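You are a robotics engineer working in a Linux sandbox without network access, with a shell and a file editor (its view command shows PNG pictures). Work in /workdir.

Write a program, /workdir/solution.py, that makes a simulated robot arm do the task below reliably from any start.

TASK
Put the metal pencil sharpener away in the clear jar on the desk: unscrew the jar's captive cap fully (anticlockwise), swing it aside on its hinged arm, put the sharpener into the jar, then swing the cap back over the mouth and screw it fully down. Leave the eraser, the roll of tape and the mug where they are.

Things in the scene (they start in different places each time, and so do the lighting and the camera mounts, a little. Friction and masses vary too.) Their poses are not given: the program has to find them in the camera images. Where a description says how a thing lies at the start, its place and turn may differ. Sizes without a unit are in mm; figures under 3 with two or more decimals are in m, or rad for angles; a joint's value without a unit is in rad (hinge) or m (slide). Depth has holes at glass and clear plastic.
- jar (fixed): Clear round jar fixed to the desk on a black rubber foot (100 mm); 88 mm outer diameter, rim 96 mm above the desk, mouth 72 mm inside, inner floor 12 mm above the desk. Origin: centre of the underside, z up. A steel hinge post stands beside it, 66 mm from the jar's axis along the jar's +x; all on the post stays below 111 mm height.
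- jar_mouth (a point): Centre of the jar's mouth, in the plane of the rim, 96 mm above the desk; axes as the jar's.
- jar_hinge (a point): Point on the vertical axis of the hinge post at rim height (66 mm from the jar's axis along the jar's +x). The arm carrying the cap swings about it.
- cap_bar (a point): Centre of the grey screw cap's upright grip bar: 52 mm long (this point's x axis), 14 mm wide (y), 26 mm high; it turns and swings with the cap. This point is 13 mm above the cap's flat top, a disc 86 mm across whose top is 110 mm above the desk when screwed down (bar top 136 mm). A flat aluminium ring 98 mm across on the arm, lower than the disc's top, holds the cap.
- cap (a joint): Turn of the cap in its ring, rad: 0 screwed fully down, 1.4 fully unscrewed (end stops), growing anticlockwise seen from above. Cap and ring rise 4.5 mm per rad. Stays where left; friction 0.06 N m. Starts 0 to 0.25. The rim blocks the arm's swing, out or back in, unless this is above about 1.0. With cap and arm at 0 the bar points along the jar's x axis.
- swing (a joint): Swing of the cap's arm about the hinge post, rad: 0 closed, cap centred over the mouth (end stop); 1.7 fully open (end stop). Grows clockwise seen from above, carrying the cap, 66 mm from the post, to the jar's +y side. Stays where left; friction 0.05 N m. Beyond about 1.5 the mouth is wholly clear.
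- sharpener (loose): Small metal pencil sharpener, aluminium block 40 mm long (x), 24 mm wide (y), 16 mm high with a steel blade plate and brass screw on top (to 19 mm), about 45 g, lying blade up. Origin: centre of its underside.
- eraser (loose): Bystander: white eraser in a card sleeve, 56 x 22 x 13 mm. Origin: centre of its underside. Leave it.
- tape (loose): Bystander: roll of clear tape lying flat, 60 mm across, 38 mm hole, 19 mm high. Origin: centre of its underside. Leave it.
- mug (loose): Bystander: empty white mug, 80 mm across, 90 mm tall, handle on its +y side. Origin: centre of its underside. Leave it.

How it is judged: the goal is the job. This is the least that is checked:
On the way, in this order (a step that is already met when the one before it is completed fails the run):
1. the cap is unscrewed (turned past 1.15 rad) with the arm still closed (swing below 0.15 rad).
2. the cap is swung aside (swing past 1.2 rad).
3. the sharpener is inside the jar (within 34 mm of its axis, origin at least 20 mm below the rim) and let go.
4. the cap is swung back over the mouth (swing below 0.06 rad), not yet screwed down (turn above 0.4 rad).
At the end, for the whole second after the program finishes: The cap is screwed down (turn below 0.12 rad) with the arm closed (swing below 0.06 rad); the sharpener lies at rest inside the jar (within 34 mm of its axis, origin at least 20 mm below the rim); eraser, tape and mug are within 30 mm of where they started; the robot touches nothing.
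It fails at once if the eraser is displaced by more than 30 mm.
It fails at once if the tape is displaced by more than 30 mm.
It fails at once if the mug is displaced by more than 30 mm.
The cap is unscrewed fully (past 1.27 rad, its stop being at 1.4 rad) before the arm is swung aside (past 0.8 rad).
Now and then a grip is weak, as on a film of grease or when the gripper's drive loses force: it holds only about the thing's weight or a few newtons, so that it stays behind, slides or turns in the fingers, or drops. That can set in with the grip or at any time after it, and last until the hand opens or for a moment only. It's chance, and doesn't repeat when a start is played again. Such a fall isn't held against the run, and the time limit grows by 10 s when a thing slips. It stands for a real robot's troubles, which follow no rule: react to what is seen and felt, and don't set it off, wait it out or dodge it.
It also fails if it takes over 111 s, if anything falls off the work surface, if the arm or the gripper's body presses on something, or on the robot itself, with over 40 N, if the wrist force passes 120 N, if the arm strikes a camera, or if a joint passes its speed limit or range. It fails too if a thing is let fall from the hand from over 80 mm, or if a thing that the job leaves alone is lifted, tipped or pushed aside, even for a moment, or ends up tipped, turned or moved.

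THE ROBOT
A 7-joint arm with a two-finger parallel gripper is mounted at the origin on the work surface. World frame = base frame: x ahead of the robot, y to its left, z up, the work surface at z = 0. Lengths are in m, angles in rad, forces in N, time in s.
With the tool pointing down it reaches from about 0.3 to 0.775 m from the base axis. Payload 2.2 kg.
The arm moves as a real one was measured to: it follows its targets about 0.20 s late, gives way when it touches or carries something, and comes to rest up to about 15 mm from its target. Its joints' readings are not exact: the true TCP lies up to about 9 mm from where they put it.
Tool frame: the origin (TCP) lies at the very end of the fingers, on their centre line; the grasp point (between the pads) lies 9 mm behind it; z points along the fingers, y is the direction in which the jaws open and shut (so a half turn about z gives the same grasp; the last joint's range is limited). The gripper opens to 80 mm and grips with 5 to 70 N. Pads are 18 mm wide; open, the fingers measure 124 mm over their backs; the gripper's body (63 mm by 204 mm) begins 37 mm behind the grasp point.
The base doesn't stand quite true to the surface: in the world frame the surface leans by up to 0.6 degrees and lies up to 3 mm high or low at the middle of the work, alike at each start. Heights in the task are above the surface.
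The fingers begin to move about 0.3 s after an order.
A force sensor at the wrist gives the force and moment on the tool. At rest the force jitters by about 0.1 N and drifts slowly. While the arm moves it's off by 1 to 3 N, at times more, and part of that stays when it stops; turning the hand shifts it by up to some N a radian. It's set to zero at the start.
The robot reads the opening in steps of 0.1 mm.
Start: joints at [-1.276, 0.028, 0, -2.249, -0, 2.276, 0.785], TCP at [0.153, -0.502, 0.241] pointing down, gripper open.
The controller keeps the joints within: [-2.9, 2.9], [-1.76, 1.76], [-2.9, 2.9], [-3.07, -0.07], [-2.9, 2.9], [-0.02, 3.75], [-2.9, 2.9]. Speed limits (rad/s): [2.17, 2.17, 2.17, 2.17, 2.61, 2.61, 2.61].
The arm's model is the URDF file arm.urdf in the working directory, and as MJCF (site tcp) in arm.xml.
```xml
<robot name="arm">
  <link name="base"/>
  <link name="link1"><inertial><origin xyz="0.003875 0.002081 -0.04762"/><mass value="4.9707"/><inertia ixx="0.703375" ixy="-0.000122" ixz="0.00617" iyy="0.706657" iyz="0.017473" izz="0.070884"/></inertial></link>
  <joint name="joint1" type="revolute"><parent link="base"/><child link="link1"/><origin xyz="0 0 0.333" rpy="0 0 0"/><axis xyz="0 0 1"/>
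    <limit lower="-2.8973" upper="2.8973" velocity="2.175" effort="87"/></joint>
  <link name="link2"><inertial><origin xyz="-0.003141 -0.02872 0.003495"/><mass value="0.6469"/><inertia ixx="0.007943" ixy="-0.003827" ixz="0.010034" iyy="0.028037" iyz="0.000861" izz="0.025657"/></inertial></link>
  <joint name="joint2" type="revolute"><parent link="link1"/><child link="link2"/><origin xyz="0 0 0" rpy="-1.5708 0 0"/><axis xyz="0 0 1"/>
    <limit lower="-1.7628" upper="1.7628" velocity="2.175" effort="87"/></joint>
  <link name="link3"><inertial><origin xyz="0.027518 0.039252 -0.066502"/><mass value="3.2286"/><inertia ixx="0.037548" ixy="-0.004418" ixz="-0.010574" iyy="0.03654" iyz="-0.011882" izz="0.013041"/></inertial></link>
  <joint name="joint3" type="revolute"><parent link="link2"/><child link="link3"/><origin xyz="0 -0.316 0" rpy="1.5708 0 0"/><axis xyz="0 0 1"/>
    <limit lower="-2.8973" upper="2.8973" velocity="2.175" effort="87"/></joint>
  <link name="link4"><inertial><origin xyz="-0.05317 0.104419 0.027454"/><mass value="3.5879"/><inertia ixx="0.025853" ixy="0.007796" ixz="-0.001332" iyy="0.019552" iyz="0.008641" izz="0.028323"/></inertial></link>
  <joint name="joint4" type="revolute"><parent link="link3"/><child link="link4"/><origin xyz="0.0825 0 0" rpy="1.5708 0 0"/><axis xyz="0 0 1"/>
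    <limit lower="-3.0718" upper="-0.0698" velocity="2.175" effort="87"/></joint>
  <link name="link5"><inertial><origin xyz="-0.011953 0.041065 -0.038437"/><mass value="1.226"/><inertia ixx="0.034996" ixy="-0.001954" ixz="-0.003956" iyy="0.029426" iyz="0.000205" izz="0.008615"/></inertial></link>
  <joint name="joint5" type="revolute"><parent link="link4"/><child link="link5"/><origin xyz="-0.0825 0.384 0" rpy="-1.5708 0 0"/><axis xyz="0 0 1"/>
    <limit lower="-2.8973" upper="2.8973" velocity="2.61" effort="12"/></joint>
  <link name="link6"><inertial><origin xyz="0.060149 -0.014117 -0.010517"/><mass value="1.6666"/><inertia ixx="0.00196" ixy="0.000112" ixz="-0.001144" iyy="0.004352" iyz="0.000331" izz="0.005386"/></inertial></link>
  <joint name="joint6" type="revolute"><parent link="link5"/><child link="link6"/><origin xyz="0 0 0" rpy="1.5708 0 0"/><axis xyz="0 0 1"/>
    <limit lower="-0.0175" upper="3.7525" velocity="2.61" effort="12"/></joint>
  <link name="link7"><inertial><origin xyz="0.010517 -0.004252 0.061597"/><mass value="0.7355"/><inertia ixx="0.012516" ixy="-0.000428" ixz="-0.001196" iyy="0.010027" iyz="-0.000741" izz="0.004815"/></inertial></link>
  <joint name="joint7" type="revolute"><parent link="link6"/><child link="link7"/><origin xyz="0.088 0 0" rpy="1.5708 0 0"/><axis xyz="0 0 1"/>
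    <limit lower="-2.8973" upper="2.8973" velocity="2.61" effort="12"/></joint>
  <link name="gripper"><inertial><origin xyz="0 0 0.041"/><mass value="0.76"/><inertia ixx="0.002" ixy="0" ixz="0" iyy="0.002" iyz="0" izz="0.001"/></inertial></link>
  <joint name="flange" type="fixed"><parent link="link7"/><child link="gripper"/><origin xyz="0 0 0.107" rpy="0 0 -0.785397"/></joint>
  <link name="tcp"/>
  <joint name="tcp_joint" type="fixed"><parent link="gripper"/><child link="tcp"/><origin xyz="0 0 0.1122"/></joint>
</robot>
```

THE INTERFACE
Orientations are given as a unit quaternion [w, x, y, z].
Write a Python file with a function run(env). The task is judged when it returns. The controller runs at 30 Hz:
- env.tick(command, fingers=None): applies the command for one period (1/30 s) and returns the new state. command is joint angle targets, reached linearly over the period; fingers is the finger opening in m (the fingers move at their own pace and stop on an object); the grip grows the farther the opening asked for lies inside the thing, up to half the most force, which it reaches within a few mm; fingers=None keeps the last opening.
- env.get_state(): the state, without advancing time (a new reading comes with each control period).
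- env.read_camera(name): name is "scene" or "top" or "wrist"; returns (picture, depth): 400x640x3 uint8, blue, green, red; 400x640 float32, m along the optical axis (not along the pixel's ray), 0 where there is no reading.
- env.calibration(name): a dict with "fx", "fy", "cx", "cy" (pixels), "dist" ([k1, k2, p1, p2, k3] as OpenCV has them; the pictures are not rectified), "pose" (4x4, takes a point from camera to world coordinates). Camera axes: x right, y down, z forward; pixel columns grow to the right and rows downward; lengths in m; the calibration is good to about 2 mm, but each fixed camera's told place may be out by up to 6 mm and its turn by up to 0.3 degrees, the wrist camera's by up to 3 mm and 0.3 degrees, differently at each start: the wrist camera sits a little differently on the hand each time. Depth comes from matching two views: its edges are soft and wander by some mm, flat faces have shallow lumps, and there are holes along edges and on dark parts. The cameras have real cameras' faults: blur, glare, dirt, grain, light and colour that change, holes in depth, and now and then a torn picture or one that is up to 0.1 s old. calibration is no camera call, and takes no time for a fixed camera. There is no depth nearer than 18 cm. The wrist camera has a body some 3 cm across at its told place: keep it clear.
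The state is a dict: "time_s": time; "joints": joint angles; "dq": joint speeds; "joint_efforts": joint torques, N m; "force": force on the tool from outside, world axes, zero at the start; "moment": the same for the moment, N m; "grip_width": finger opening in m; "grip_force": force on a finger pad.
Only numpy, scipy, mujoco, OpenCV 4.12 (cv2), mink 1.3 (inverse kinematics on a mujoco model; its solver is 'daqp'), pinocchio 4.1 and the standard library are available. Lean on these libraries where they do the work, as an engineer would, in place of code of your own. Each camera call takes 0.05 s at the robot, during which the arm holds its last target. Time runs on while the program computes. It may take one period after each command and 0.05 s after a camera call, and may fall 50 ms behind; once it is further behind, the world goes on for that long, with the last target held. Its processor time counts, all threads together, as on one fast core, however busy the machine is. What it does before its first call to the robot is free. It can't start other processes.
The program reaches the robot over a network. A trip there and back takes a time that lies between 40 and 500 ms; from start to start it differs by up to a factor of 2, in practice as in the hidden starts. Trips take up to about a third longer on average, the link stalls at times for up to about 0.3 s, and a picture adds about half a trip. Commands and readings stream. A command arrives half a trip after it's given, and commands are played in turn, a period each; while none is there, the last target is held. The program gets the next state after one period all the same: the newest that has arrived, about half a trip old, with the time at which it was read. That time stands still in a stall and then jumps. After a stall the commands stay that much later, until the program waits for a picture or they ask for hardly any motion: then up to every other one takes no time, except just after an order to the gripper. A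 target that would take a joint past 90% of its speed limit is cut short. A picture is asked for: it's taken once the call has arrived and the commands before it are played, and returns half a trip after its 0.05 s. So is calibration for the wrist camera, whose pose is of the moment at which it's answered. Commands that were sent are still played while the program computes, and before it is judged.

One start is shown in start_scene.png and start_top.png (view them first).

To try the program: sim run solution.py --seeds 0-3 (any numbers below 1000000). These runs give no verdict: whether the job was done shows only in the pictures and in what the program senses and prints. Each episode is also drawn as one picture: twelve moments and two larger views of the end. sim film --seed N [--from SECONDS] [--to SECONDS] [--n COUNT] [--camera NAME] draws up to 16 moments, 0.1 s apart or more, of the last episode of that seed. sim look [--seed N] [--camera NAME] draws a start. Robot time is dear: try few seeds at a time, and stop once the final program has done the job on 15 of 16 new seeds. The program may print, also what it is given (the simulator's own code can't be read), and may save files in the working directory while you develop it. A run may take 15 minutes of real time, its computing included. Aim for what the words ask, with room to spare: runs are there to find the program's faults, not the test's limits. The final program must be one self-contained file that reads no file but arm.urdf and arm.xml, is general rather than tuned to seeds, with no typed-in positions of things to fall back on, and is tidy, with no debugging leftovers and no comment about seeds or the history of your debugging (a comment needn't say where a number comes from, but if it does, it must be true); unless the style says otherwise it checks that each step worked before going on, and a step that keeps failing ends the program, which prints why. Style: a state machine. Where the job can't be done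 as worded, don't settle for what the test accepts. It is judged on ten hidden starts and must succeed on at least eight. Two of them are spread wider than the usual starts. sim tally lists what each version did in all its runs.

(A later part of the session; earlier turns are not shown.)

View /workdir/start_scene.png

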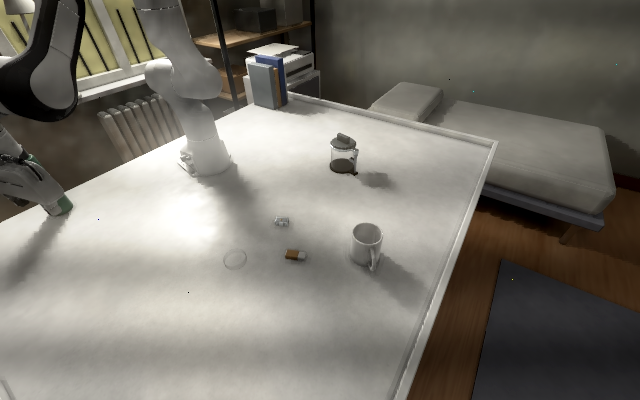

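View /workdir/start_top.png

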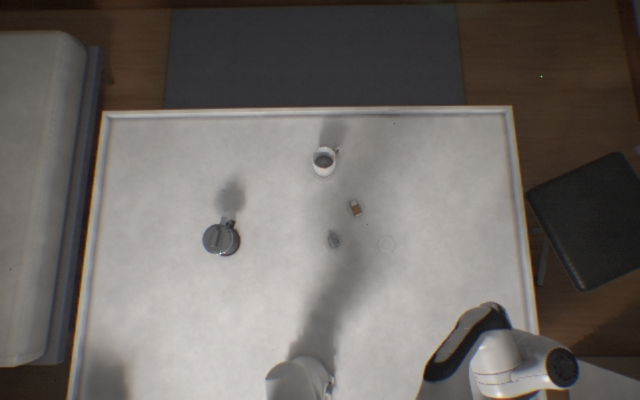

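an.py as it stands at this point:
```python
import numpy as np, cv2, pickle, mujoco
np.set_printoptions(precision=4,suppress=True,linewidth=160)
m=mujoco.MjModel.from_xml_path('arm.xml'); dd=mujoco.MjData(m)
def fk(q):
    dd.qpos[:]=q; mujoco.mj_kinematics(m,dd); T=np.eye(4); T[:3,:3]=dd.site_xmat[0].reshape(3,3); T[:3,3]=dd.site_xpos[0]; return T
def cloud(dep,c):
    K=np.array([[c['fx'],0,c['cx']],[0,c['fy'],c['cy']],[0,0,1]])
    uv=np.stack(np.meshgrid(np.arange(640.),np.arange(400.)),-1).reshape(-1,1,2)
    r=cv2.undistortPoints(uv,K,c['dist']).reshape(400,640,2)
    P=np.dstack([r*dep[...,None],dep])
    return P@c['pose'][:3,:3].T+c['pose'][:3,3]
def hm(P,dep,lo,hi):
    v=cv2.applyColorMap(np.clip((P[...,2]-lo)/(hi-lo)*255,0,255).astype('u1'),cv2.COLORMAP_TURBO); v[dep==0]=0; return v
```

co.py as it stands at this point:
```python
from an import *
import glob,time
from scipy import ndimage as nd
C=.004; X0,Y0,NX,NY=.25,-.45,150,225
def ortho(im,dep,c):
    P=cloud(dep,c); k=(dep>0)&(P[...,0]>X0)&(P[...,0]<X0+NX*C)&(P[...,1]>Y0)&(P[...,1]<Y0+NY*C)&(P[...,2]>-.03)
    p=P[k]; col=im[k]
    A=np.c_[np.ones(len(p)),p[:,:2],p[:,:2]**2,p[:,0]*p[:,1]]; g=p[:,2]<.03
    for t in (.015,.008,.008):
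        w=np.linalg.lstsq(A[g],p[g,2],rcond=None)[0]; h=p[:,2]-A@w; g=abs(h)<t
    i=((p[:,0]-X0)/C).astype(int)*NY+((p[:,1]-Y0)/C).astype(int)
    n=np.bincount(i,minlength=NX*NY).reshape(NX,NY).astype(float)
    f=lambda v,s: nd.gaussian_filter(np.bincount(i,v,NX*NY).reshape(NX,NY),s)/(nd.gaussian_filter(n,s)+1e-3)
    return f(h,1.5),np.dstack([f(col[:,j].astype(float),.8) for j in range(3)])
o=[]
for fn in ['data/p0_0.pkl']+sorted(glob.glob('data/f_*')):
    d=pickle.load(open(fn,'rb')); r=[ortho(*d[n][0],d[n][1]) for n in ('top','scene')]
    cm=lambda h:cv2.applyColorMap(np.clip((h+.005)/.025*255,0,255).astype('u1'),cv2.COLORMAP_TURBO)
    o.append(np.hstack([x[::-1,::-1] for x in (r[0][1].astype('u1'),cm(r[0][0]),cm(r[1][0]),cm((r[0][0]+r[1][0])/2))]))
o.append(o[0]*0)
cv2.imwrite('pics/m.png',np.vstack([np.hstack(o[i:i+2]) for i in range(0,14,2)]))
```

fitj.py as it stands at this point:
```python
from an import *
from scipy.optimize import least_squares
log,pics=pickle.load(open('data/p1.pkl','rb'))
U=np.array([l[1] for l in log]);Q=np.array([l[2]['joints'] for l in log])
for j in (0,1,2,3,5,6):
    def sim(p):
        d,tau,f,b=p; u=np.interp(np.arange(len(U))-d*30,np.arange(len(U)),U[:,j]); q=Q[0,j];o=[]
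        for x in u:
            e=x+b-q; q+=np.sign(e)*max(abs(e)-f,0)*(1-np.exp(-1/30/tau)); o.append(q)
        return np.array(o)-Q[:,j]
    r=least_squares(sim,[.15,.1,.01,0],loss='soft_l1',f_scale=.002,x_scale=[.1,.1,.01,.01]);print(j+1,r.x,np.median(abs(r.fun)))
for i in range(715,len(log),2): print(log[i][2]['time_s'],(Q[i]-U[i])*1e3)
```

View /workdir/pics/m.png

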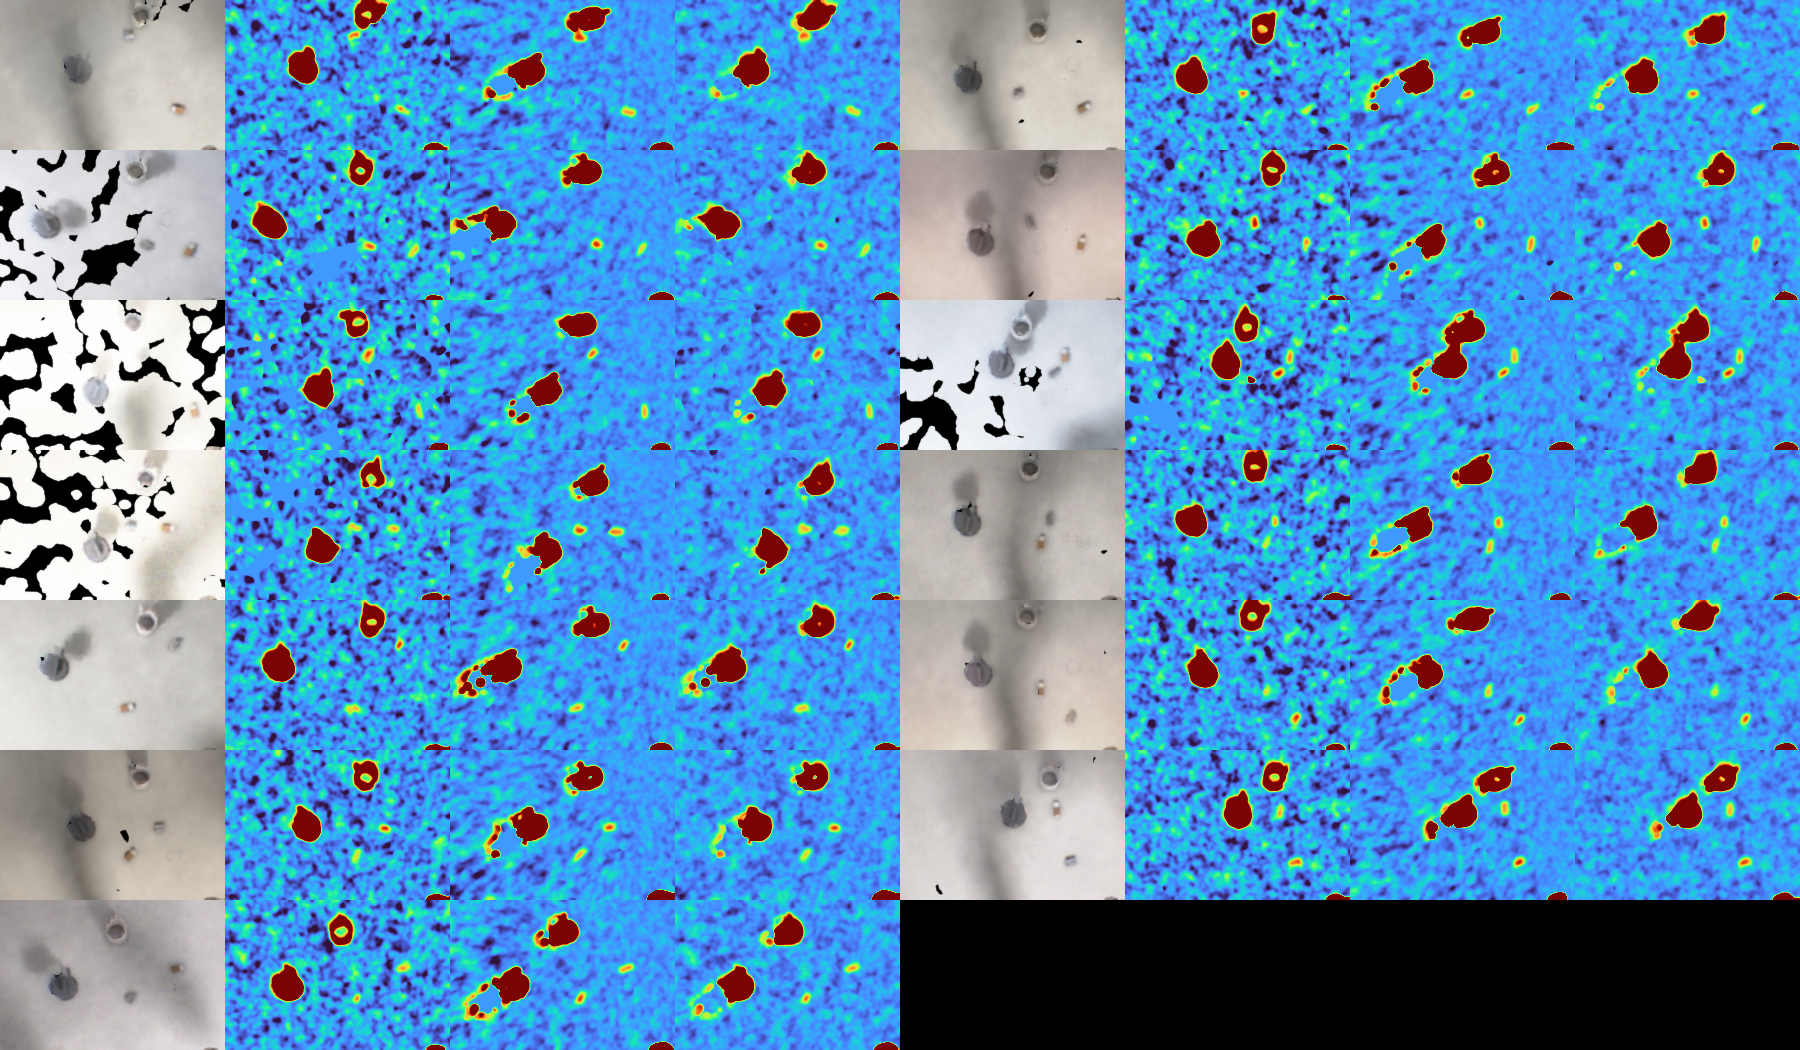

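```bash
cd /workdir; cat > solution.py <<'E'
"""Put the pencil sharpener away in the jar with the captive screw cap.

The fixed cameras tell roughly where things are, the wrist camera measures them
from above, and a state machine (class Job) does the work and checks each step.

A hand pose is [x, y, z, yaw, pitch] of the TCP: at pitch 0 the fingers point
straight down, and a positive pitch tips them towards the wrist camera's side.
"""
from collections import Counter
from dataclasses import dataclass
from itertools import product

import cv2
import mink
import mujoco
import numpy as np
from scipy import ndimage
from scipy.optimize import least_squares
from scipy.spatial.transform import Rotation

RATE = 30
TIME_LIMIT = 111.0

# The things.
RIM_HEIGHT = 0.096
JAR_RADIUS = 0.050
HINGE_OFFSET = 0.066
POST_RADIUS, POST_HEIGHT = 0.014, 0.111
RING_RADIUS = 0.049
CAP_HEIGHT, BAR_HEIGHT = 0.110, 0.136
BAR_LENGTH, BAR_WIDTH = 0.052, 0.014
THREAD_RISE = 0.0045
TURN_STOP, SWING_STOP = 1.4, 1.7
MUG_RADIUS, MUG_HEIGHT = 0.040, 0.090
TAPE_RADIUS, TAPE_BORE, TAPE_HEIGHT = 0.030, 0.019, 0.019
SHARPENER_POSES = np.array([[0.040, 0.024, 0.017],      # length, width, height: flat,
                            [0.040, 0.018, 0.024],      # on its side,
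                            [0.024, 0.018, 0.040]])     # on its end

# The robot.
STICTION = np.array([0.008, 0.015, 0.008, 0.017, 0.012, 0.014, 0.014])  # rad of target error
REACH = (0.30, 0.775)
YAW_RANGE = (-1.7, 3.2)         # hand yaw from the radial direction that the last joint allows
PAD_WIDTH = 0.018
TRAVEL_HEIGHT = 0.19            # TCP height that clears everything on the desk
LOOK_HEIGHT = 0.36              # wrist camera height for measuring


class Failure(Exception):
    """The job cannot go on."""


# ---------------------------------------------------------------- geometry

def unit(angle):
    return np.array([np.cos(angle), np.sin(angle)])


def heading(vector):
    return np.arctan2(vector[1], vector[0])


def wrap(angle, around=0.0, period=2 * np.pi):
    """The equivalent of an angle that lies nearest to `around`."""
    return around + (angle - around + period / 2) % period - period / 2


def rotation(pose):
    return Rotation.from_euler("ZYX", [pose[3], -pose[4], np.pi]).as_matrix()


def at_height(pose, z):
    return np.r_[pose[:2], z, pose[3:]]


def usable_yaws(xy, axis):
    """The hand yaws along an axis, either way round, that the wrist can take at xy."""
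    yaws = wrap(axis, heading(xy), np.pi) + np.pi * np.arange(-1, 2)
    return [yaw for yaw in yaws if YAW_RANGE[0] < yaw - heading(xy) < YAW_RANGE[1]]


def disc(centre, radius, height):
    """Points (x, y, height) that cover the top of an upright cylinder."""
    rings = [r * unit(np.arange(0, 2 * np.pi, 0.006 / r)).T for r in np.arange(radius, 0.002, -0.012)]
    xy = np.vstack(rings) + centre
    return np.c_[xy, np.full(len(xy), height)]


def fit_circle(xy, guess, radius):
    """Centre of a circle of known radius through most of the points."""
    return least_squares(lambda c: np.linalg.norm(xy - c, axis=1) - radius, guess,
                         loss="cauchy", f_scale=0.002).x


def fit_rectangle(xy):
    """Centre, heading of the long side, length and width of the rectangle round the points."""
    centre, (a, b), degrees = cv2.minAreaRect((xy * 1000).astype(np.float32))
    axis = np.radians(degrees) + (np.pi / 2 if b > a else 0.0)
    return np.array(centre) / 1000, axis, max(a, b) / 1000, min(a, b) / 1000


@dataclass
class Jar:
    xy: np.ndarray
    yaw: float
    desk: float                 # world z of the desk under it

    @property
    def hinge(self):
        return self.xy + HINGE_OFFSET * unit(self.yaw)

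    def cap_centre(self, swing):
        return self.hinge - HINGE_OFFSET * unit(self.yaw - swing)

    def swing_at(self, xy):
        return wrap(self.yaw - heading(self.hinge - xy))

    def tops(self):
        """Obstacle points for the jar with its cap swung aside."""
        cap, rise = self.cap_centre(SWING_STOP), THREAD_RISE * TURN_STOP
        return np.vstack([disc(self.xy, JAR_RADIUS - 0.004, RIM_HEIGHT),
                          disc(self.hinge, POST_RADIUS, POST_HEIGHT),
                          disc(cap, RING_RADIUS, CAP_HEIGHT + rise),
                          disc(cap, BAR_LENGTH / 2, BAR_HEIGHT + rise)])


@dataclass
class Block:
    """A small thing on the desk."""
    xy: np.ndarray
    axis: float
    length: float
    width: float
    height: float
    desk: float


@dataclass
class Grasp:
    pose: np.ndarray
    opening: float
    fits_jar: bool              # fingers and sharpener together pass through the mouth


# ---------------------------------------------------------------- motion

class Arm:
    """Moves the hand along Cartesian paths, making up for the joints' friction and sag."""

    def __init__(self, env):
        self.env = env
        model = mujoco.MjModel.from_xml_path("arm.xml")
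        self.planned, self.probe = mink.Configuration(model), mink.Configuration(model)
        self.hand_task = mink.FrameTask("tcp", "site", position_cost=1.0, orientation_cost=0.3)
        self.elbow_task = mink.PostureTask(model, cost=[0, 0, 0.03, 0, 0, 0, 0])
        self.elbow_task.set_target(np.zeros(7))
        self.limits = [mink.ConfigurationLimit(model, min_distance_from_limits=0.06)]
        self.state = env.get_state()
        self.planned.update(self.state["joints"])
        self.pose = np.zeros(5)
        self.pose[3] = heading(self.frame()[:3, 3])
        self.pose = self.measured()
        self.lead = np.zeros(7)     # offset that takes up the friction
        self.trim = np.zeros(7)     # offset learnt while settling
        self.fingers = None

    @property
    def width(self):
        return self.state["grip_width"]

    def frame(self):
        """The TCP's 4x4 pose by the joint readings."""
        self.probe.update(self.state["joints"])
        return self.probe.get_transform_frame_to_world("tcp", "site").as_matrix()

    def measured(self):
        frame = self.frame()
        yaw = wrap(heading(frame[:, 0]), self.pose[3])
        return np.r_[frame[:3, 3], yaw, np.arcsin(frame[2, 0])]

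    def _solve(self, configuration, pose, steps):
        self.hand_task.set_target(mink.SE3.from_rotation_and_translation(
            mink.SO3.from_matrix(rotation(pose)), pose[:3]))
        for _ in range(steps):
            step = mink.solve_ik(configuration, [self.hand_task, self.elbow_task], 1.0, "daqp",
                                 damping=1e-4, limits=self.limits)
            configuration.integrate_inplace(step, 1.0)

    def can_reach(self, pose):
        self.probe.update(self.planned.q)
        for share in np.linspace(0.2, 1, 5):
            self._solve(self.probe, self.pose + share * (pose - self.pose), 3)
        error = self.hand_task.compute_error(self.probe)
        return np.linalg.norm(error[:3]) < 0.002 and np.linalg.norm(error[3:]) < 0.02

    def tick(self):
        self.state = self.env.tick(self.planned.q + self.lead + self.trim, self.fingers)

    def wait(self, seconds, until=lambda: False):
        """Hold the target; True if the condition came about."""
        for _ in range(round(seconds * RATE)):
            self.tick()
            if until():
                return True
        return False

    def follow(self, path, seconds, stop=lambda: False):
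        """Follow path(0..1) smoothly; False if cut short by the stop condition."""
        steps = max(1, round(seconds * RATE))
        for u in np.arange(1, steps + 1) / steps:
            before = self.planned.q
            self.pose = path(u * u * (3 - 2 * u))
            self._solve(self.planned, self.pose, 2)
            self.lead = np.clip(self.lead + 8 * (self.planned.q - before), -STICTION, STICTION)
            self.tick()
            if stop():
                return False
        return True

    def move(self, goal, speed=0.3, stop=lambda: False):
        start, change = self.pose, goal - self.pose
        twist = abs(change[3] - wrap(heading(goal) - heading(start)))
        seconds = max(np.linalg.norm(change[:3]) / speed, twist / 1.1, abs(change[4]) / 0.5, 0.4)
        return self.follow(lambda u: start + u * change, seconds, stop)

    def travel(self, goal):
        """Go to a pose above the things, first rising clear of them."""
        if self.pose[2] < TRAVEL_HEIGHT - 0.005:
            self.move(at_height(self.pose, TRAVEL_HEIGHT), speed=0.15)
        self.move(goal)

    def rest(self, stop=lambda: False):
        """Wait for the arm to catch up and stand still; False if the stop condition came first."""
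        if not self.wait(0.35, stop):
            self.wait(1.5, lambda: stop() or np.abs(self.state["dq"]).max() < 0.015)
        return not stop()

    def settle(self, tolerance=0.0015, stop=lambda: False):
        """In free space, work off what is left of the position error."""
        self.wait(0.35, stop)
        for _ in range(2 * RATE):
            off, still = self.measured() - self.pose, np.abs(self.state["dq"]) < 0.03
            there = np.linalg.norm(off[:3]) < tolerance and np.abs(off[3:]).max() < 0.015
            if stop() or (there and still.all()):
                break
            error = np.clip(self.planned.q - self.state["joints"], -0.02, 0.02) * still
            read_at = self.state["time_s"]
            self.tick()
            if self.state["time_s"] > read_at:
                self.lead = np.clip(self.lead + 6 * error / RATE, -STICTION, STICTION)
                self.trim = np.clip(self.trim + 1.8 * error / RATE, -0.04, 0.04)
        return not stop()

    def relax(self):
        """Stop pushing: take the pose that the hand is in as the target."""
        self.planned.update(self.state["joints"])
        self.pose = self.measured()
        self.lead = np.zeros(7)
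        self.tick()

    def bump_guard(self, newtons=7.0):
        """A condition that is true when something pushes the hand up."""
        base = self.state["force"][2]
        return lambda: self.state["force"][2] - base > newtons

    def close(self):
        """Shut the fingers until they stop, and return their opening."""
        self.fingers = 0.0
        start, widths = self.width, []

        def stopped():
            widths.append((self.state["time_s"], self.width))
            earlier = [w for t, w in widths if t <= self.state["time_s"] - 0.2]
            return bool(earlier) and self.width < start - 0.002 and abs(earlier[-1] - self.width) < 0.0003

        self.wait(2.0, stopped)
        return self.width

    def open(self, opening):
        self.fingers = opening
        self.wait(1.5, lambda: self.width > opening - 0.002)


# ---------------------------------------------------------------- perception

class View:
    """One picture, with each pixel's place and its height above the desk (nan at holes)."""

    rays = {}

    def __init__(self, env, name):
        self.picture, depth = env.read_camera(name)
        camera = env.calibration(name)
        if name not in self.rays:
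            matrix = np.array([[camera["fx"], 0, camera["cx"]], [0, camera["fy"], camera["cy"]], [0, 0, 1]])
            pixels = np.indices(depth.shape, float)[::-1].reshape(2, -1).T
            flat = cv2.undistortPoints(pixels[:, None].copy(), matrix, np.asarray(camera["dist"]))
            self.rays[name] = np.dstack([flat.reshape(*depth.shape, 2), np.ones(depth.shape)])
        pose = np.asarray(camera["pose"])
        self.focal, self.eye = camera["fx"], pose[:3, 3]
        self.directions = self.rays[name] @ pose[:3, :3].T
        points = self.eye + self.directions * np.where(depth > 0, depth, np.nan)[..., None]
        self.xy = points[..., :2]
        self.plane = self._fit_desk(points[::5, ::5].reshape(-1, 3))
        self.height = points[..., 2] - self.desk(self.xy)

    @staticmethod
    def _fit_desk(points):
        points = points[(np.abs(points[:, 2]) < 0.03) & (points[:, 0] > 0)
                        & (np.hypot(points[:, 0], points[:, 1]) < REACH[1] + 0.1)]
        if len(points) < 200:
            return np.zeros(3)
        terms = np.c_[points[:, :2], np.ones(len(points))]
        plane = np.array([0, 0, np.median(points[:, 2])])
        for band in (0.015, 0.008, 0.005):
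            near = np.abs(terms @ plane - points[:, 2]) < band
            plane = np.linalg.lstsq(terms[near], points[near, 2], rcond=None)[0]
        return plane

    def desk(self, xy):
        return xy @ self.plane[:2] + self.plane[2]

    def distance(self, xy):
        return np.hypot(self.xy[..., 0] - xy[0], self.xy[..., 1] - xy[1])

    def between(self, low, high):
        return (self.height > low) & (self.height < high)

    def orange(self):
        """The pixels that have the colour of the eraser's sleeve, with the desk taken as white."""
        desk = self.picture[::5, ::5][np.abs(self.height[::5, ::5]) < 0.008]
        white = np.median(desk, axis=0) if len(desk) else np.zeros(3)
        colour = cv2.blur(self.picture, (3, 3)) / (white + 1.0)
        return colour[..., 2] > 1.35 * colour[..., 0] + 0.03


def patches(mask, least):
    """The connected parts of a mask that have at least so many pixels, largest first."""
    kernel = np.ones((3, 3), np.uint8)
    solid = cv2.morphologyEx(cv2.morphologyEx(mask.astype(np.uint8), cv2.MORPH_CLOSE, kernel),
                             cv2.MORPH_OPEN, kernel)
    _, labels, stats, _ = cv2.connectedComponentsWithStats(solid)
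    areas = stats[1:, cv2.CC_STAT_AREA]
    return [(labels == i + 1) & mask for i in np.argsort(-areas) if areas[i] >= least]


def survey(views):
    """From the fixed cameras: rough places of the jar and the mug, and the likeliest of the sharpener."""
    cell = 0.004
    edges = [np.arange(0.1, 0.95, cell), np.arange(-0.7, 0.7, cell)]
    grid = np.dstack(np.meshgrid(*[e[:-1] + cell / 2 for e in edges], indexing="ij"))
    radial = np.linalg.norm(grid, axis=2)
    seen = [np.isfinite(view.height) for view in views]
    xy = np.vstack([view.xy[k] for view, k in zip(views, seen)])
    height = np.concatenate([view.height[k] for view, k in zip(views, seen)])
    orange = np.concatenate([view.orange()[k] for view, k in zip(views, seen)])

    def count(which, weights=None):
        return np.histogram2d(*xy[which].T, bins=edges, weights=None if weights is None else weights[which])[0]

    def blur(values, metres):
        return ndimage.gaussian_filter(values.astype(float), metres / cell)

    def distance(place):
        return np.linalg.norm(grid - place, axis=2)

    def peak(score):
        index = np.unravel_index(score.argmax(), score.shape)
        return grid[index], score[index]

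    clear = ndimage.distance_transform_edt(count((height > 0.17) & (height < 0.26)) < 2) * cell > 0.05
    clear &= (radial > REACH[0] - 0.03) & (radial < REACH[1] + 0.1)
    jar, strength = peak(blur(count((height > 0.102) & (height < 0.15)) > 0, 0.025) * clear)
    jar = jar if strength > 0.25 else None
    if jar is not None:
        clear &= distance(jar) > 0.062
    mug, strength = peak(blur(count((height > 0.04) & (height < 0.098)) > 0, 0.03) * clear)
    mug = mug if strength > 0.08 else None
    if mug is not None:
        clear &= distance(mug) > 0.05

    low = np.abs(height) < 0.03
    density = blur(count(low), 0.007) + 0.15
    score = (blur(count(low, height), 0.007) - 0.012 * blur(count(low & orange), 0.007)) / density
    score[ndimage.distance_transform_edt(count((height > 0.04) & (height < 0.16)) == 0) * cell < 0.012] = 0
    score *= clear & (radial < REACH[1])
    guesses = []
    for _ in range(4):
        guesses.append(peak(score)[0])
        score[distance(guesses[-1]) < 0.07] = 0
    return jar, mug, guesses


def find_cap(view):
    """The cap's centre, the bar's heading, the z of the bar's top, and the heading of the
    cap's arm (None if that is not in sight); None if there is no cap."""
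    for bar in patches(view.between(BAR_HEIGHT - 0.009, BAR_HEIGHT + 0.02), 600):
        top = np.median(view.height[bar])
        middle, axis, length, width = fit_rectangle(view.xy[bar & (view.height > top - 0.008)])
        if abs(length - BAR_LENGTH) < 0.008 and abs(width - BAR_WIDTH) < 0.006:
            break
    else:
        return None
    deck = view.between(top - 0.043, top - 0.018)
    deck = np.any(patches(deck, 200) or [deck], axis=0)
    xy = view.xy[deck & (view.distance(middle) < RING_RADIUS + 0.008)]
    sector = np.floor((heading((xy - middle).T) + np.pi) / 0.07).astype(int)
    sectors = np.unique(sector)
    if len(sectors) < 60:
        return None
    outermost = ndimage.maximum_position(np.linalg.norm(xy - middle, axis=1), sector, sectors)
    centre = fit_circle(xy[np.ravel(outermost)], middle, RING_RADIUS)
    if np.linalg.norm(centre - middle) > 0.005:
        return None

    arm = None
    tab = view.xy[deck & (np.abs(view.distance(centre) - HINGE_OFFSET + 0.002) < 0.007)] - centre
    if len(tab) > 300:
        rough = heading(np.median(tab, axis=0))
        sides = np.percentile(wrap(heading(tab.T), rough), [3, 97])
        if 0.013 < np.ptp(sides) * HINGE_OFFSET < 0.028:
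            arm = sides.mean()
    return centre, axis, top + view.desk(centre), arm


def find_sharpener(view, jar):
    """The sharpener on the desk, told from the eraser by its size and colour; or None."""
    tall = cv2.dilate(view.between(0.05, 0.16).astype(np.uint8), np.ones((5, 5))) > 0
    mask = view.between(0.010, 0.05) & ~tall & (view.distance(jar.xy) > JAR_RADIUS + 0.001)
    orange = view.orange()
    best, least = None, 0.007
    for patch in patches(mask, 400):
        if orange[patch].mean() > 0.25 or patch[[0, -1]].any() or patch[:, [0, -1]].any():
            continue
        height = np.percentile(view.height[patch], 70)
        xy, axis, length, width = fit_rectangle(view.xy[patch & (view.height > 0.65 * height)])
        misfit = np.abs((SHARPENER_POSES - [length, width, height]) * [1, 1, 2]).max(axis=1).min()
        if misfit < least:
            best, least = Block(xy, axis, length, width, height, view.desk(xy)), misfit
    return best


def find_tape(view):
    """The centre of the clear tape roll, which shows as a ring without depth; or None."""
    scale = view.focal / (view.eye[2] - TAPE_HEIGHT / 2)
    reach = int((TAPE_RADIUS + 0.012) * scale)
    radius = np.hypot(*np.ogrid[-reach:reach + 1, -reach:reach + 1]) / scale
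    ring = (radius > TAPE_BORE) & (radius < TAPE_RADIUS)
    rest = (radius < TAPE_BORE - 0.004) | ((radius > TAPE_RADIUS + 0.004) & (radius < TAPE_RADIUS + 0.012))
    match = cv2.filter2D(np.isnan(view.height).astype(np.float32), -1, ring / ring.sum() - rest / rest.sum(),
                         borderType=cv2.BORDER_CONSTANT)
    index = np.unravel_index(match.argmax(), match.shape)
    if match[index] < 0.5:
        return None
    ray = view.directions[index]
    return view.eye[:2] + ray[:2] * (TAPE_HEIGHT / 2 - view.eye[2]) / ray[2]


def find_obstacles(view, sharpener, jar, mug):
    """Points (x, y, height) on top of everything near the sharpener."""
    offset = view.xy - sharpener.xy
    itself = ((np.abs(offset @ unit(sharpener.axis)) < sharpener.length / 2 + 0.005)
              & (np.abs(offset @ unit(sharpener.axis + np.pi / 2)) < sharpener.width / 2 + 0.005))
    tops = [jar.tops()]
    for patch in patches(view.between(0.007, 0.15) & ~itself, 60):
        tops.append(np.c_[view.xy[patch], view.height[patch]])
    if mug is not None:
        wall = view.xy[view.between(0.03, MUG_HEIGHT + 0.005) & (view.distance(mug) < MUG_RADIUS + 0.02)]
        if len(wall) > 1000:
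            mug = fit_circle(wall[::10], mug, MUG_RADIUS - 0.002)
        tops.append(disc(mug, MUG_RADIUS + 0.001, MUG_HEIGHT))
    tape = find_tape(view)
    if tape is not None:
        tops.append(disc(tape, TAPE_RADIUS, TAPE_HEIGHT))
    tops = np.vstack(tops)
    tops = tops[np.argsort(-tops[:, 2])]
    cells = np.round(tops[:, :2] / 0.004).astype(int) @ [1000, 1]
    return tops[np.unique(cells, return_index=True)[1]]


# ---------------------------------------------------------------- grasp planning

class Clutter:
    """The things round the sharpener, as upright columns of points."""

    def __init__(self, tops, desk):
        self.tops, self.desk = tops, desk
        layers = np.vstack([tops - [0, 0, drop] for drop in np.arange(0, 0.15, 0.012)])
        self.points = layers[layers[:, 2] > 0] + [0, 0, desk]

    def clearance(self, pose, opening):
        """Least distance from the hand to any of the things."""
        half = opening / 2
        boxes = np.array([[[-0.010, -half - 0.016, -0.018], [0.010, half + 0.016, 0.0]],     # fingertips
                          [[-0.011, -half - 0.023, -0.046], [0.011, half + 0.023, -0.018]],  # fingers
                          [[-0.032, -0.102, -0.112], [0.032, 0.102, -0.046]],                # body
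                          [[0.030, -0.008, -0.115], [0.092, 0.033, -0.073]],                 # camera
                          [[-0.060, -0.060, -0.250], [0.060, 0.060, -0.112]]])               # wrist
        near = self.points[np.linalg.norm(self.points[:, :2] - pose[:2], axis=1) < 0.17]
        local = ((near - pose[:3]) @ rotation(pose))[:, None]
        outside = np.maximum(np.maximum(boxes[:, 0] - local, local - boxes[:, 1]), 0)
        return np.linalg.norm(outside, axis=2).min(initial=1.0)

    def height_along(self, start, end, radius):
        """World z of the highest thing within a radius of the line between two places."""
        line = np.linspace(start, end, 30)
        near = np.linalg.norm(self.tops[:, None, :2] - line, axis=2).min(axis=1) < radius
        return self.desk + self.tops[near, 2].max(initial=0.0)


def plan_grasp(arm, block, clutter):
    """The reachable grasp that keeps best clear of the other things; None if there is none."""
    options = []
    for lengthwise, skew, pitch in product((False, True), (0, -0.3, 0.3), (0, 0.25, -0.25, 0.5, -0.45)):
        span = block.length if lengthwise else block.width
        opening = span + 0.018 + 0.02 * abs(skew)
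        z = block.desk + max(0.004, block.height - 0.015) + PAD_WIDTH / 2 * abs(np.sin(pitch))
        for yaw in usable_yaws(block.xy, block.axis + skew + lengthwise * np.pi / 2):
            pose = np.r_[block.xy + 0.009 * np.sin(pitch) * unit(yaw), z, yaw, pitch]
            clearance = clutter.clearance(pose, opening)
            if clearance > 0.003:
                merit = (min(clearance, 0.016) - 0.006 * lengthwise - 0.012 * abs(skew)
                         - 0.005 * abs(pitch) - 0.0005 * abs(yaw - arm.pose[3]))
                options.append((merit, Grasp(pose, opening, span < 0.03)))
    options.sort(key=lambda option: -option[0])
    return next((grasp for _, grasp in options
                 if arm.can_reach(grasp.pose) and arm.can_reach(at_height(grasp.pose, TRAVEL_HEIGHT))), None)


def plan_set_down(arm, grasp, clutter):
    """A pose near the grasp at which to put the sharpener so that it can be taken across its width."""
    options = []
    for dx, dy, twist in product(np.linspace(-0.07, 0.07, 5), np.linspace(-0.07, 0.07, 5), (0, -0.7, 0.7)):
        pose = grasp.pose + [dx, dy, 0.001, twist, 0]
        across = [np.r_[pose[:3], yaw, 0] for yaw in usable_yaws(pose[:2], pose[3] + np.pi / 2)]
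        room = min(clutter.clearance(pose, grasp.opening), 0.025)
        if room > 0.008 and YAW_RANGE[0] < pose[3] - heading(pose) < YAW_RANGE[1]:
            room = min(room, max(clutter.clearance(other, 0.044) for other in across))
            options.append((room - 0.03 * np.hypot(dx, dy) - 0.002 * abs(twist), pose))
    options.sort(key=lambda option: -option[0])
    return next((pose for _, pose in options if arm.can_reach(at_height(pose, TRAVEL_HEIGHT))), grasp.pose)


# ---------------------------------------------------------------- the job

class Job:
    """The state machine: each state is a method that returns the next state, or None when done."""

    def __init__(self, env):
        self.env, self.arm = env, Arm(env)
        self.home = self.arm.pose
        self.mount = np.linalg.inv(self.arm.frame()) @ np.asarray(env.calibration("wrist")["pose"])
        self.setbacks = Counter()
        self.jar = self.jar_guess = self.mug = None
        self.guesses = []                   # places to look for the sharpener
        self.turn = self.swing = 0.0        # the cap's state as last known
        self.cap_xy = None                  # the cap's centre as last seen
        self.sight_error = np.zeros(2)      # felt less seen place of the cap
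        self.bar_flip = 0.0                 # half turns between the hand and the bar
        self.grasp = self.clutter = None
        self.held_width = 0.0
        self.stowed = False

    def run(self):
        state = self.survey_desk
        while state:
            self.say(state.__name__)
            if self.arm.state["time_s"] > TIME_LIMIT + 10 * self.setbacks["grip"]:
                raise Failure("out of time")
            state = state()
        self.say("done: the sharpener is in the jar and the cap is screwed down")

    def say(self, text):
        print(f"{self.arm.state['time_s']:6.1f} s  {text}")

    def setback(self, step, why, next_state, allowed=3):
        """Count a failed step and go on from the given state, or give up."""
        self.setbacks[step] += 1
        if self.setbacks[step] > allowed:
            raise Failure(f"{why} ({self.setbacks[step]} failures of step '{step}')")
        self.say(f"  {why}")
        return next_state

    def look_down(self, xy, yaw, attempt=0):
        """A wrist picture from above a place; later attempts see it from a little to the side."""
        yaw += (0, 0.5, -0.5)[attempt % 3]
        pose = np.array([0, 0, 0, yaw, np.arcsin(-self.mount[0, 2]) - 0.12 * (attempt % 2)])
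        turned = rotation(pose)
        axis = turned @ self.mount[:3, 2]
        pose[:3] = np.r_[xy, 0] + axis * LOOK_HEIGHT / axis[2] - turned @ self.mount[:3, 3]
        self.arm.travel(pose)
        self.arm.rest()
        self.arm.wait(0.1)
        return View(self.env, "wrist")

    # -- finding the jar

    def survey_desk(self):
        if np.linalg.norm(self.arm.pose - self.home) > 0.01:
            self.arm.travel(self.home)
            self.arm.rest()
        jar, mug, self.guesses = survey([View(self.env, name) for name in ("top", "scene")])
        if self.jar:
            return self.locate_sharpener
        if jar is None:
            return self.setback("survey", "no jar in the fixed cameras' pictures", self.survey_desk)
        self.jar_guess, self.mug = jar, mug
        return self.locate_jar

    def locate_jar(self):
        cap = find_cap(self.look_down(self.jar_guess, heading(self.jar_guess), self.setbacks["jar"]))
        if cap is None:
            return self.setback("jar", "the wrist camera cannot make out the cap", self.locate_jar)
        self.cap_xy, bar, top, yaw = cap
        self.jar_guess = self.cap_xy
        if yaw is None:
            return self.setback("jar", "the wrist camera cannot make out the hinge", self.locate_jar)
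        self.turn = wrap(bar - yaw, TURN_STOP / 2, np.pi)
        self.jar = Jar(self.cap_xy, yaw, top - BAR_HEIGHT - THREAD_RISE * self.turn)
        self.say(f"  jar at {self.jar.xy.round(4)}, yaw {yaw:.3f}, desk {self.jar.desk:.4f}, cap turn {self.turn:.3f}")
        return self.grip_bar

    # -- working the cap

    def bar_pose(self, turn, swing):
        """The hand's pose when it holds the bar with the cap so turned and swung."""
        z = self.jar.desk + CAP_HEIGHT + 0.008 + THREAD_RISE * turn
        return np.r_[self.jar.cap_centre(swing), z, self.jar.yaw + turn - swing + self.bar_flip, 0]

    def bar_loose(self):
        """True if the bar does not lie flat between the pads."""
        return abs(self.arm.width - BAR_WIDTH) > 0.0025

    def drive_cap(self, turn, swing):
        """Move the held cap towards a turn and swing, then note where it got to.
        Returns the hand's poses on the way, or None if the bar came loose."""
        start, change = np.array([self.turn, self.swing]), np.array([turn - self.turn, swing - self.swing])
        offset = self.arm.pose - self.bar_pose(*start)
        track = []

        def loose():
            track.append(self.arm.measured())
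            return self.bar_loose()

        held = self.arm.follow(lambda u: self.bar_pose(*(start + u * change)) + offset * max(0, 1 - 3 * u),
                               0.5 + np.abs(change).max() / 0.8, loose) and self.arm.rest(loose)
        hand = self.arm.measured()
        self.swing = self.jar.swing_at(hand[:2])
        self.turn = hand[3] - self.bar_flip - self.jar.yaw + self.swing
        self.say(f"  felt turn {self.turn:.3f}, swing {self.swing:.3f}, width {self.arm.width:.4f}")
        return np.array(track) if held else None

    def let_go_of_bar(self):
        self.arm.relax()
        self.arm.open(0.045)

    def cap_setback(self, why):
        self.let_go_of_bar()
        return self.setback("cap", why, self.inspect_cap, allowed=5)

    def grip_bar(self):
        arm = self.arm
        middle = self.jar.yaw + 0.55
        self.bar_flip = wrap(middle, heading(self.jar.xy) + np.mean(YAW_RANGE), np.pi) - middle
        pose = self.bar_pose(self.turn, self.swing)
        arm.fingers = 0.045
        arm.travel(at_height(pose, pose[2] + 0.045))
        arm.settle(0.003)
        bumped = arm.bump_guard()
        if not (arm.move(pose, 0.06, bumped) and arm.settle(0.002, bumped)):
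            return self.cap_setback("the fingers met something on the way to the bar")
        arm.close()
        if self.bar_loose():
            return self.cap_setback("the bar is not square between the fingers")
        if self.stowed and (self.swing < 0.1 and self.turn < 0.8):
            return self.screw_down
        if self.stowed and self.turn > 1.25:
            return self.swing_back
        return self.unscrew

    def unscrew(self):
        closed = self.swing < 0.15
        track = self.drive_cap(TURN_STOP + 0.06, -0.02 if closed else self.swing)
        if track is None or self.turn < TURN_STOP - 0.08:
            return self.cap_setback("the cap did not turn to its stop")
        return self.swing_back if self.stowed else self.swing_aside

    def swing_aside(self):
        if self.drive_cap(TURN_STOP - 0.01, SWING_STOP + 0.03) is None:
            return self.cap_setback("the bar came loose while swinging aside")
        self.let_go_of_bar()
        return self.inspect_cap

    def swing_back(self):
        if self.drive_cap(TURN_STOP - 0.04, -0.10) is None or self.swing > 0.08:
            return self.cap_setback("the cap did not swing back over the mouth")
        return self.screw_down

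    def screw_down(self):
        if self.drive_cap(-0.06, -0.06) is None:
            return self.cap_setback("the bar came loose while screwing down")
        self.let_go_of_bar()
        return self.inspect_cap

    def inspect_cap(self):
        """See what state the cap is in, and go on accordingly."""
        view = self.look_down(self.jar.cap_centre(self.swing), heading(self.jar.xy), self.setbacks["sight"])
        cap = find_cap(view)
        if cap is None:
            return self.setback("sight", "the wrist camera cannot make out the cap", self.inspect_cap, allowed=5)
        self.cap_xy, bar = cap[0] + self.sight_error, cap[1]
        self.swing = self.jar.swing_at(self.cap_xy)
        self.turn = wrap(bar - self.jar.yaw + self.swing, TURN_STOP / 2, np.pi)
        self.say(f"  seen turn {self.turn:.3f}, swing {self.swing:.3f} {cap} {np.linalg.norm(self.cap_xy-self.jar.hinge):.4f}")
        if self.stowed and self.turn < 0.08 and self.swing < 0.06:
            return None
        if not self.stowed and self.swing > 1.55:
            return self.locate_sharpener
        return self.setback("regrip", "the cap is not yet where it should be", self.grip_bar, allowed=6)

    # -- moving the sharpener

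    def locate_sharpener(self):
        if not self.guesses:
            return self.setback("search", "the sharpener is at none of the likely places", self.survey_desk, 2)
        guess = self.guesses.pop(0)
        self.arm.fingers = 0.08
        view = self.look_down(guess, heading(guess), self.setbacks["search"])
        block = find_sharpener(view, self.jar)
        if block is None:
            return self.locate_sharpener
        if np.linalg.norm(block.xy - guess) > 0.04:
            self.guesses.insert(0, block.xy)
            return self.locate_sharpener
        self.clutter = Clutter(find_obstacles(view, block, self.jar, self.mug), block.desk)
        self.grasp = plan_grasp(self.arm, block, self.clutter)
        self.guesses = [block.xy]
        self.say(f"  {block} {self.grasp}")
        if self.grasp is None:
            return self.setback("search", "no grasp of the sharpener keeps clear of the other things",
                                self.locate_sharpener, 2)
        return self.pick

    def dropped(self):
        return self.arm.width < self.held_width - 0.008

    def recover(self):
        """The sharpener has left the fingers: look for it below the hand."""
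        below = self.arm.measured()[:2]
        self.guesses = [below]
        self.arm.rest()
        over_jar = np.linalg.norm(below - self.jar.xy) < JAR_RADIUS + 0.03
        return self.setback("grip", "the sharpener slipped from the fingers",
                            self.inspect_jar if over_jar else self.locate_sharpener, allowed=4)

    def lower_to(self, pose):
        """Come down on a pose at the desk from above; False if the hand met something."""
        arm = self.arm
        bumped = arm.bump_guard()
        return (arm.move(at_height(pose, pose[2] + 0.03), 0.08, bumped) and arm.settle(stop=bumped)
                and arm.move(pose, 0.05, bumped) and arm.rest(bumped))

    def hover_height(self, start, end):
        """A TCP height at which the hand and what hangs from it can pass between two places."""
        return max(self.clutter.height_along(start, end, 0.06) + 0.04,
                   self.clutter.height_along(start, end, 0.13) + 0.015, self.clutter.desk + 0.06)

    def pick(self):
        arm, pose = self.arm, self.grasp.pose
        arm.fingers = self.grasp.opening
        arm.travel(at_height(pose, TRAVEL_HEIGHT))
        arm.move(at_height(pose, self.hover_height(pose[:2], pose[:2])), 0.15)
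        arm.settle(0.003)
        if not self.lower_to(pose):
            too_high = arm.measured()[2] > pose[2] + 0.006
            arm.relax()
            if too_high:
                return self.setback("pick", "the fingers met something above the desk", self.locate_sharpener)
        self.held_width = arm.close()
        self.say(f"  width {arm.width} force {arm.state['grip_force']}")
        if not 0.013 < self.held_width < (0.030 if self.grasp.fits_jar else 0.046):
            arm.open(self.grasp.opening)
            return self.setback("pick", "the fingers did not close on the sharpener's sides", self.locate_sharpener)
        return self.carry if self.grasp.fits_jar else self.set_down

    def carry_to(self, goal, lowest=0.0):
        """Lift the sharpener and bring it above a pose; False if it was lost on the way."""
        arm = self.arm
        z = max(self.hover_height(arm.pose[:2], goal[:2]), lowest)
        return (arm.move(at_height(arm.pose, z), 0.1, self.dropped) and not arm.wait(0.2, self.dropped)
                and arm.move(at_height(goal, z), 0.2, self.dropped) and arm.settle(stop=self.dropped))

    def set_down(self):
        """Put the sharpener back on the desk, where it can be taken anew."""
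        pose = self.grasp.pose if self.grasp.fits_jar else plan_set_down(self.arm, self.grasp, self.clutter)
        if not self.carry_to(pose):
            return self.recover()
        if not self.lower_to(pose):
            self.arm.relax()
        self.arm.open(self.held_width + 0.014)
        self.guesses = [pose[:2]]
        return self.setback("set down", "taking the sharpener anew", self.locate_sharpener)

    def carry(self):
        # With this yaw the gripper's body and camera pass beside the open cap and the post.
        yaw = min(usable_yaws(self.jar.xy, self.jar.yaw + 0.3), key=lambda y: abs(y - self.arm.pose[3]))
        if not self.carry_to(np.r_[self.jar.xy, 0, yaw, 0]):
            return self.recover()
        return self.insert

    def insert(self):
        arm, rim = self.arm, self.jar.desk + RIM_HEIGHT
        bumped = arm.bump_guard(5.0)

        def stop():
            return bumped() or self.dropped()

        lowered = (arm.move(at_height(arm.pose, rim + 0.015), 0.06, stop) and arm.settle(stop=stop)
                   and arm.move(at_height(arm.pose, rim - 0.024), 0.04, stop) and arm.rest(stop))
        if self.dropped():
            return self.recover()
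        depth = rim - arm.measured()[2]
        self.say(f"  depth {depth:.4f} {lowered}")
        if not lowered:
            arm.relax()
        if depth < 0.010:
            return self.setback("insert", "the sharpener does not go through the mouth", self.set_down, 2)
        arm.open(self.held_width + 0.008)
        arm.wait(0.2)
        self.guesses = []
        return self.inspect_jar

    def inspect_jar(self):
        for attempt in range(2):
            view = self.look_down(self.jar.xy, heading(self.jar.xy), attempt)
            inside = view.between(0.020, 0.060) & (view.distance(self.jar.xy) < 0.042)
            if patches(inside, 300):
                self.stowed = True
                return self.grip_bar
        self.guesses = self.guesses or [self.jar.xy]
        return self.setback("stow", "the sharpener is not in the jar", self.locate_sharpener)


def run(env):
    job = Job(env)
    try:
        job.run()
    except Failure as failure:
        job.say(f"giving up: {failure}")
E
cat > tail.py <<'E'


_run = run
class _Rec:
    def __init__(s, env): s.e=env; s.log=[]; s.pics=[]; s.cal=[]
    def tick(s,c,f=None):
        st=s.e.tick(c,f); s.log.append((np.array(c),f,st,s.job.arm.pose.copy())); return st
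    def get_state(s): return s.e.get_state()
    def read_camera(s,n):
        r=s.e.read_camera(n); s.pics.append([n,r,None,s.e.get_state()['time_s']]); return r
    def calibration(s,n):
        c=s.e.calibration(n)
        if s.pics: s.pics[-1][2]=c
        return c
def run(env):
    import pickle, traceback
    r=_Rec(env); job=r.job=Job(r)
    try: job.run()
    except Exception: traceback.print_exc(file=__import__('sys').stdout)
    k="%.4f"%r.pics[0][2]['pose'][0,3]; print('key',k)
    pickle.dump((r.log,r.pics,job.jar.__dict__ if job.jar else None),open(f"data/r_{k}.pkl","wb"))
E
cat > off.py <<'E'
from an import *
import solution as S, glob, time
class Env:
    def __init__(s,r,c): s.r,s.c=r,c
    def read_camera(s,n): return s.r
    def calibration(s,n): return s.c
def view(n,r,c): S.View.rays.pop(n,None); return S.View(Env(r,c),n)
E
python -c "
from off import *
o=[]
for fn in ['data/p0_0.pkl']+sorted(glob.glob('data/f_*')):
    d=pickle.load(open(fn,'rb')); t=time.time(); v=[view(n,*d[n]) for n in ('top','scene')]; r=S.survey(v); print(fn,r[:2],r[2][0],time.time()-t)
    im=v[0].picture.copy(); c=d['top'][1]
    for i,(p,z) in enumerate([(r[0],.11),(r[1],.09)]+[(g,.01) for g in r[2]]):
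        q=np.linalg.inv(c['pose'])@np.r_[p,z,1]; u=(int(q[0]/q[2]*c['fx']+c['cx']),int(q[1]/q[2]*c['fy']+c['cy']))
        cv2.circle(im,u,12 if i>1 else 3,(0,0,255) if i<3 else (255,0,0),1)
    o.append(im[100:330,130:490])
o+=[o[0]*0]*2
cv2.imwrite('pics/m.png',np.vstack([np.hstack(o[i:i+5]) for i in range(0,15,5)]))
log,pics=pickle.load(open('data/p1.pkl','rb'))
for n,r,c,s in pics:
    if n=='wrist':
        t=time.time();v=view(n,r,c); print(S.find_cap(v),S.find_sharpener(v,S.Jar(np.array([.56,.13]),0,0)),S.find_tape(v),v.plane,time.time()-t)
"
```

View /workdir/pics/m.png

```text
data/p0_0.pkl (array([0.566, 0.126]), array([ 0.794, -0.13 ])) [ 0.71  -0.066] 0.2909870147705078
data/f_0.3237.pkl (array([0.53, 0.17]), array([ 0.742, -0.114])) [ 0.474 -0.022] 0.23283028602600098
data/f_0.3269.pkl (array([0.55 , 0.246]), array([ 0.782, -0.098])) [ 0.466 -0.134] 0.20928573608398438
data/f_0.3280.pkl (array([0.478, 0.122]), array([ 0.77 , -0.138])) [ 0.558 -0.07 ] 0.23429274559020996
data/f_0.3339.pkl (array([0.486, 0.058]), array([ 0.75 , -0.074])) [ 0.638 -0.122] 0.21521377563476562
data/f_0.3368.pkl (array([0.59 , 0.034]), array([ 0.75 , -0.038])) [ 0.558 -0.166] 0.22638988494873047
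data/f_0.3373.pkl (array([0.45 , 0.058]), array([ 0.746, -0.138])) [ 0.534 -0.074] 0.21182942390441895
data/f_0.3383.pkl (array([0.554, 0.17 ]), array([ 0.782, -0.07 ])) [ 0.558 -0.146] 0.22510838508605957
data/f_0.3465.pkl (array([0.578, 0.218]), array([ 0.77 , -0.134])) [ 0.67  -0.246] 0.227203369140625
data/f_0.3514.pkl (array([0.554, 0.13 ]), array([ 0.79 , -0.074])) [ 0.374 -0.234] 0.220458984375
data/f_0.3588.pkl (array([0.542, 0.114]), array([ 0.754, -0.102])) [ 0.538 -0.19 ] 0.21829509735107422
data/f_0.3637.pkl (array([ 0.59 , -0.006]), array([ 0.75 , -0.158])) [ 0.402 -0.23 ] 0.21933841705322266
data/f_0.3640.pkl (array([0.502, 0.182]), array([ 0.726, -0.01 ])) [ 0.454 -0.074] 0.22367525100708008
None None [ 0.4571 -0.0907] [0.0004 0.0041 0.0012] 0.09365057945251465
(array([0.5653, 0.124 ]), np.float64(2.9121509393512155), np.float64(0.13873152734998223), np.float64(-0.4146792794121495)) None None [ 0.0036  0.0042 -0.0003] 0.11320161819458008
(array([0.5684, 0.1205]), np.float64(2.9277974102295943), np.float64(0.13849558229327186), np.float64(-0.38578622335778523)) None None [-0.0001 -0.0012  0.0025] 0.09984230995178223
(array([0.5723, 0.1229]), np.float64(2.9330321196682543), np.float64(0.1386862632538697), np.float64(-0.423156667601056)) None None [ 0.0055 -0.0055 -0.0001] 0.09236335754394531
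None Block(xy=array([ 0.7012, -0.0805]), axis=np.float64(1.540926045692459), length=0.04180862426757812, width=0.02596518325805664, height=np.float64(0.01675843251835186), desk=np.float64(0.001070898348605155)) None [ 0.0063 -0.005  -0.0038] 0.07418084144592285
None Block(xy=array([ 0.701 , -0.0805]), axis=np.float64(1.5212817705437074), length=0.04141337203979492, width=0.026027214050292968, height=np.float64(0.016766318599071735), desk=np.float64(0.0010753579360722782)) None [ 0.0065 -0.0051 -0.0039] 0.0738217830657959
```

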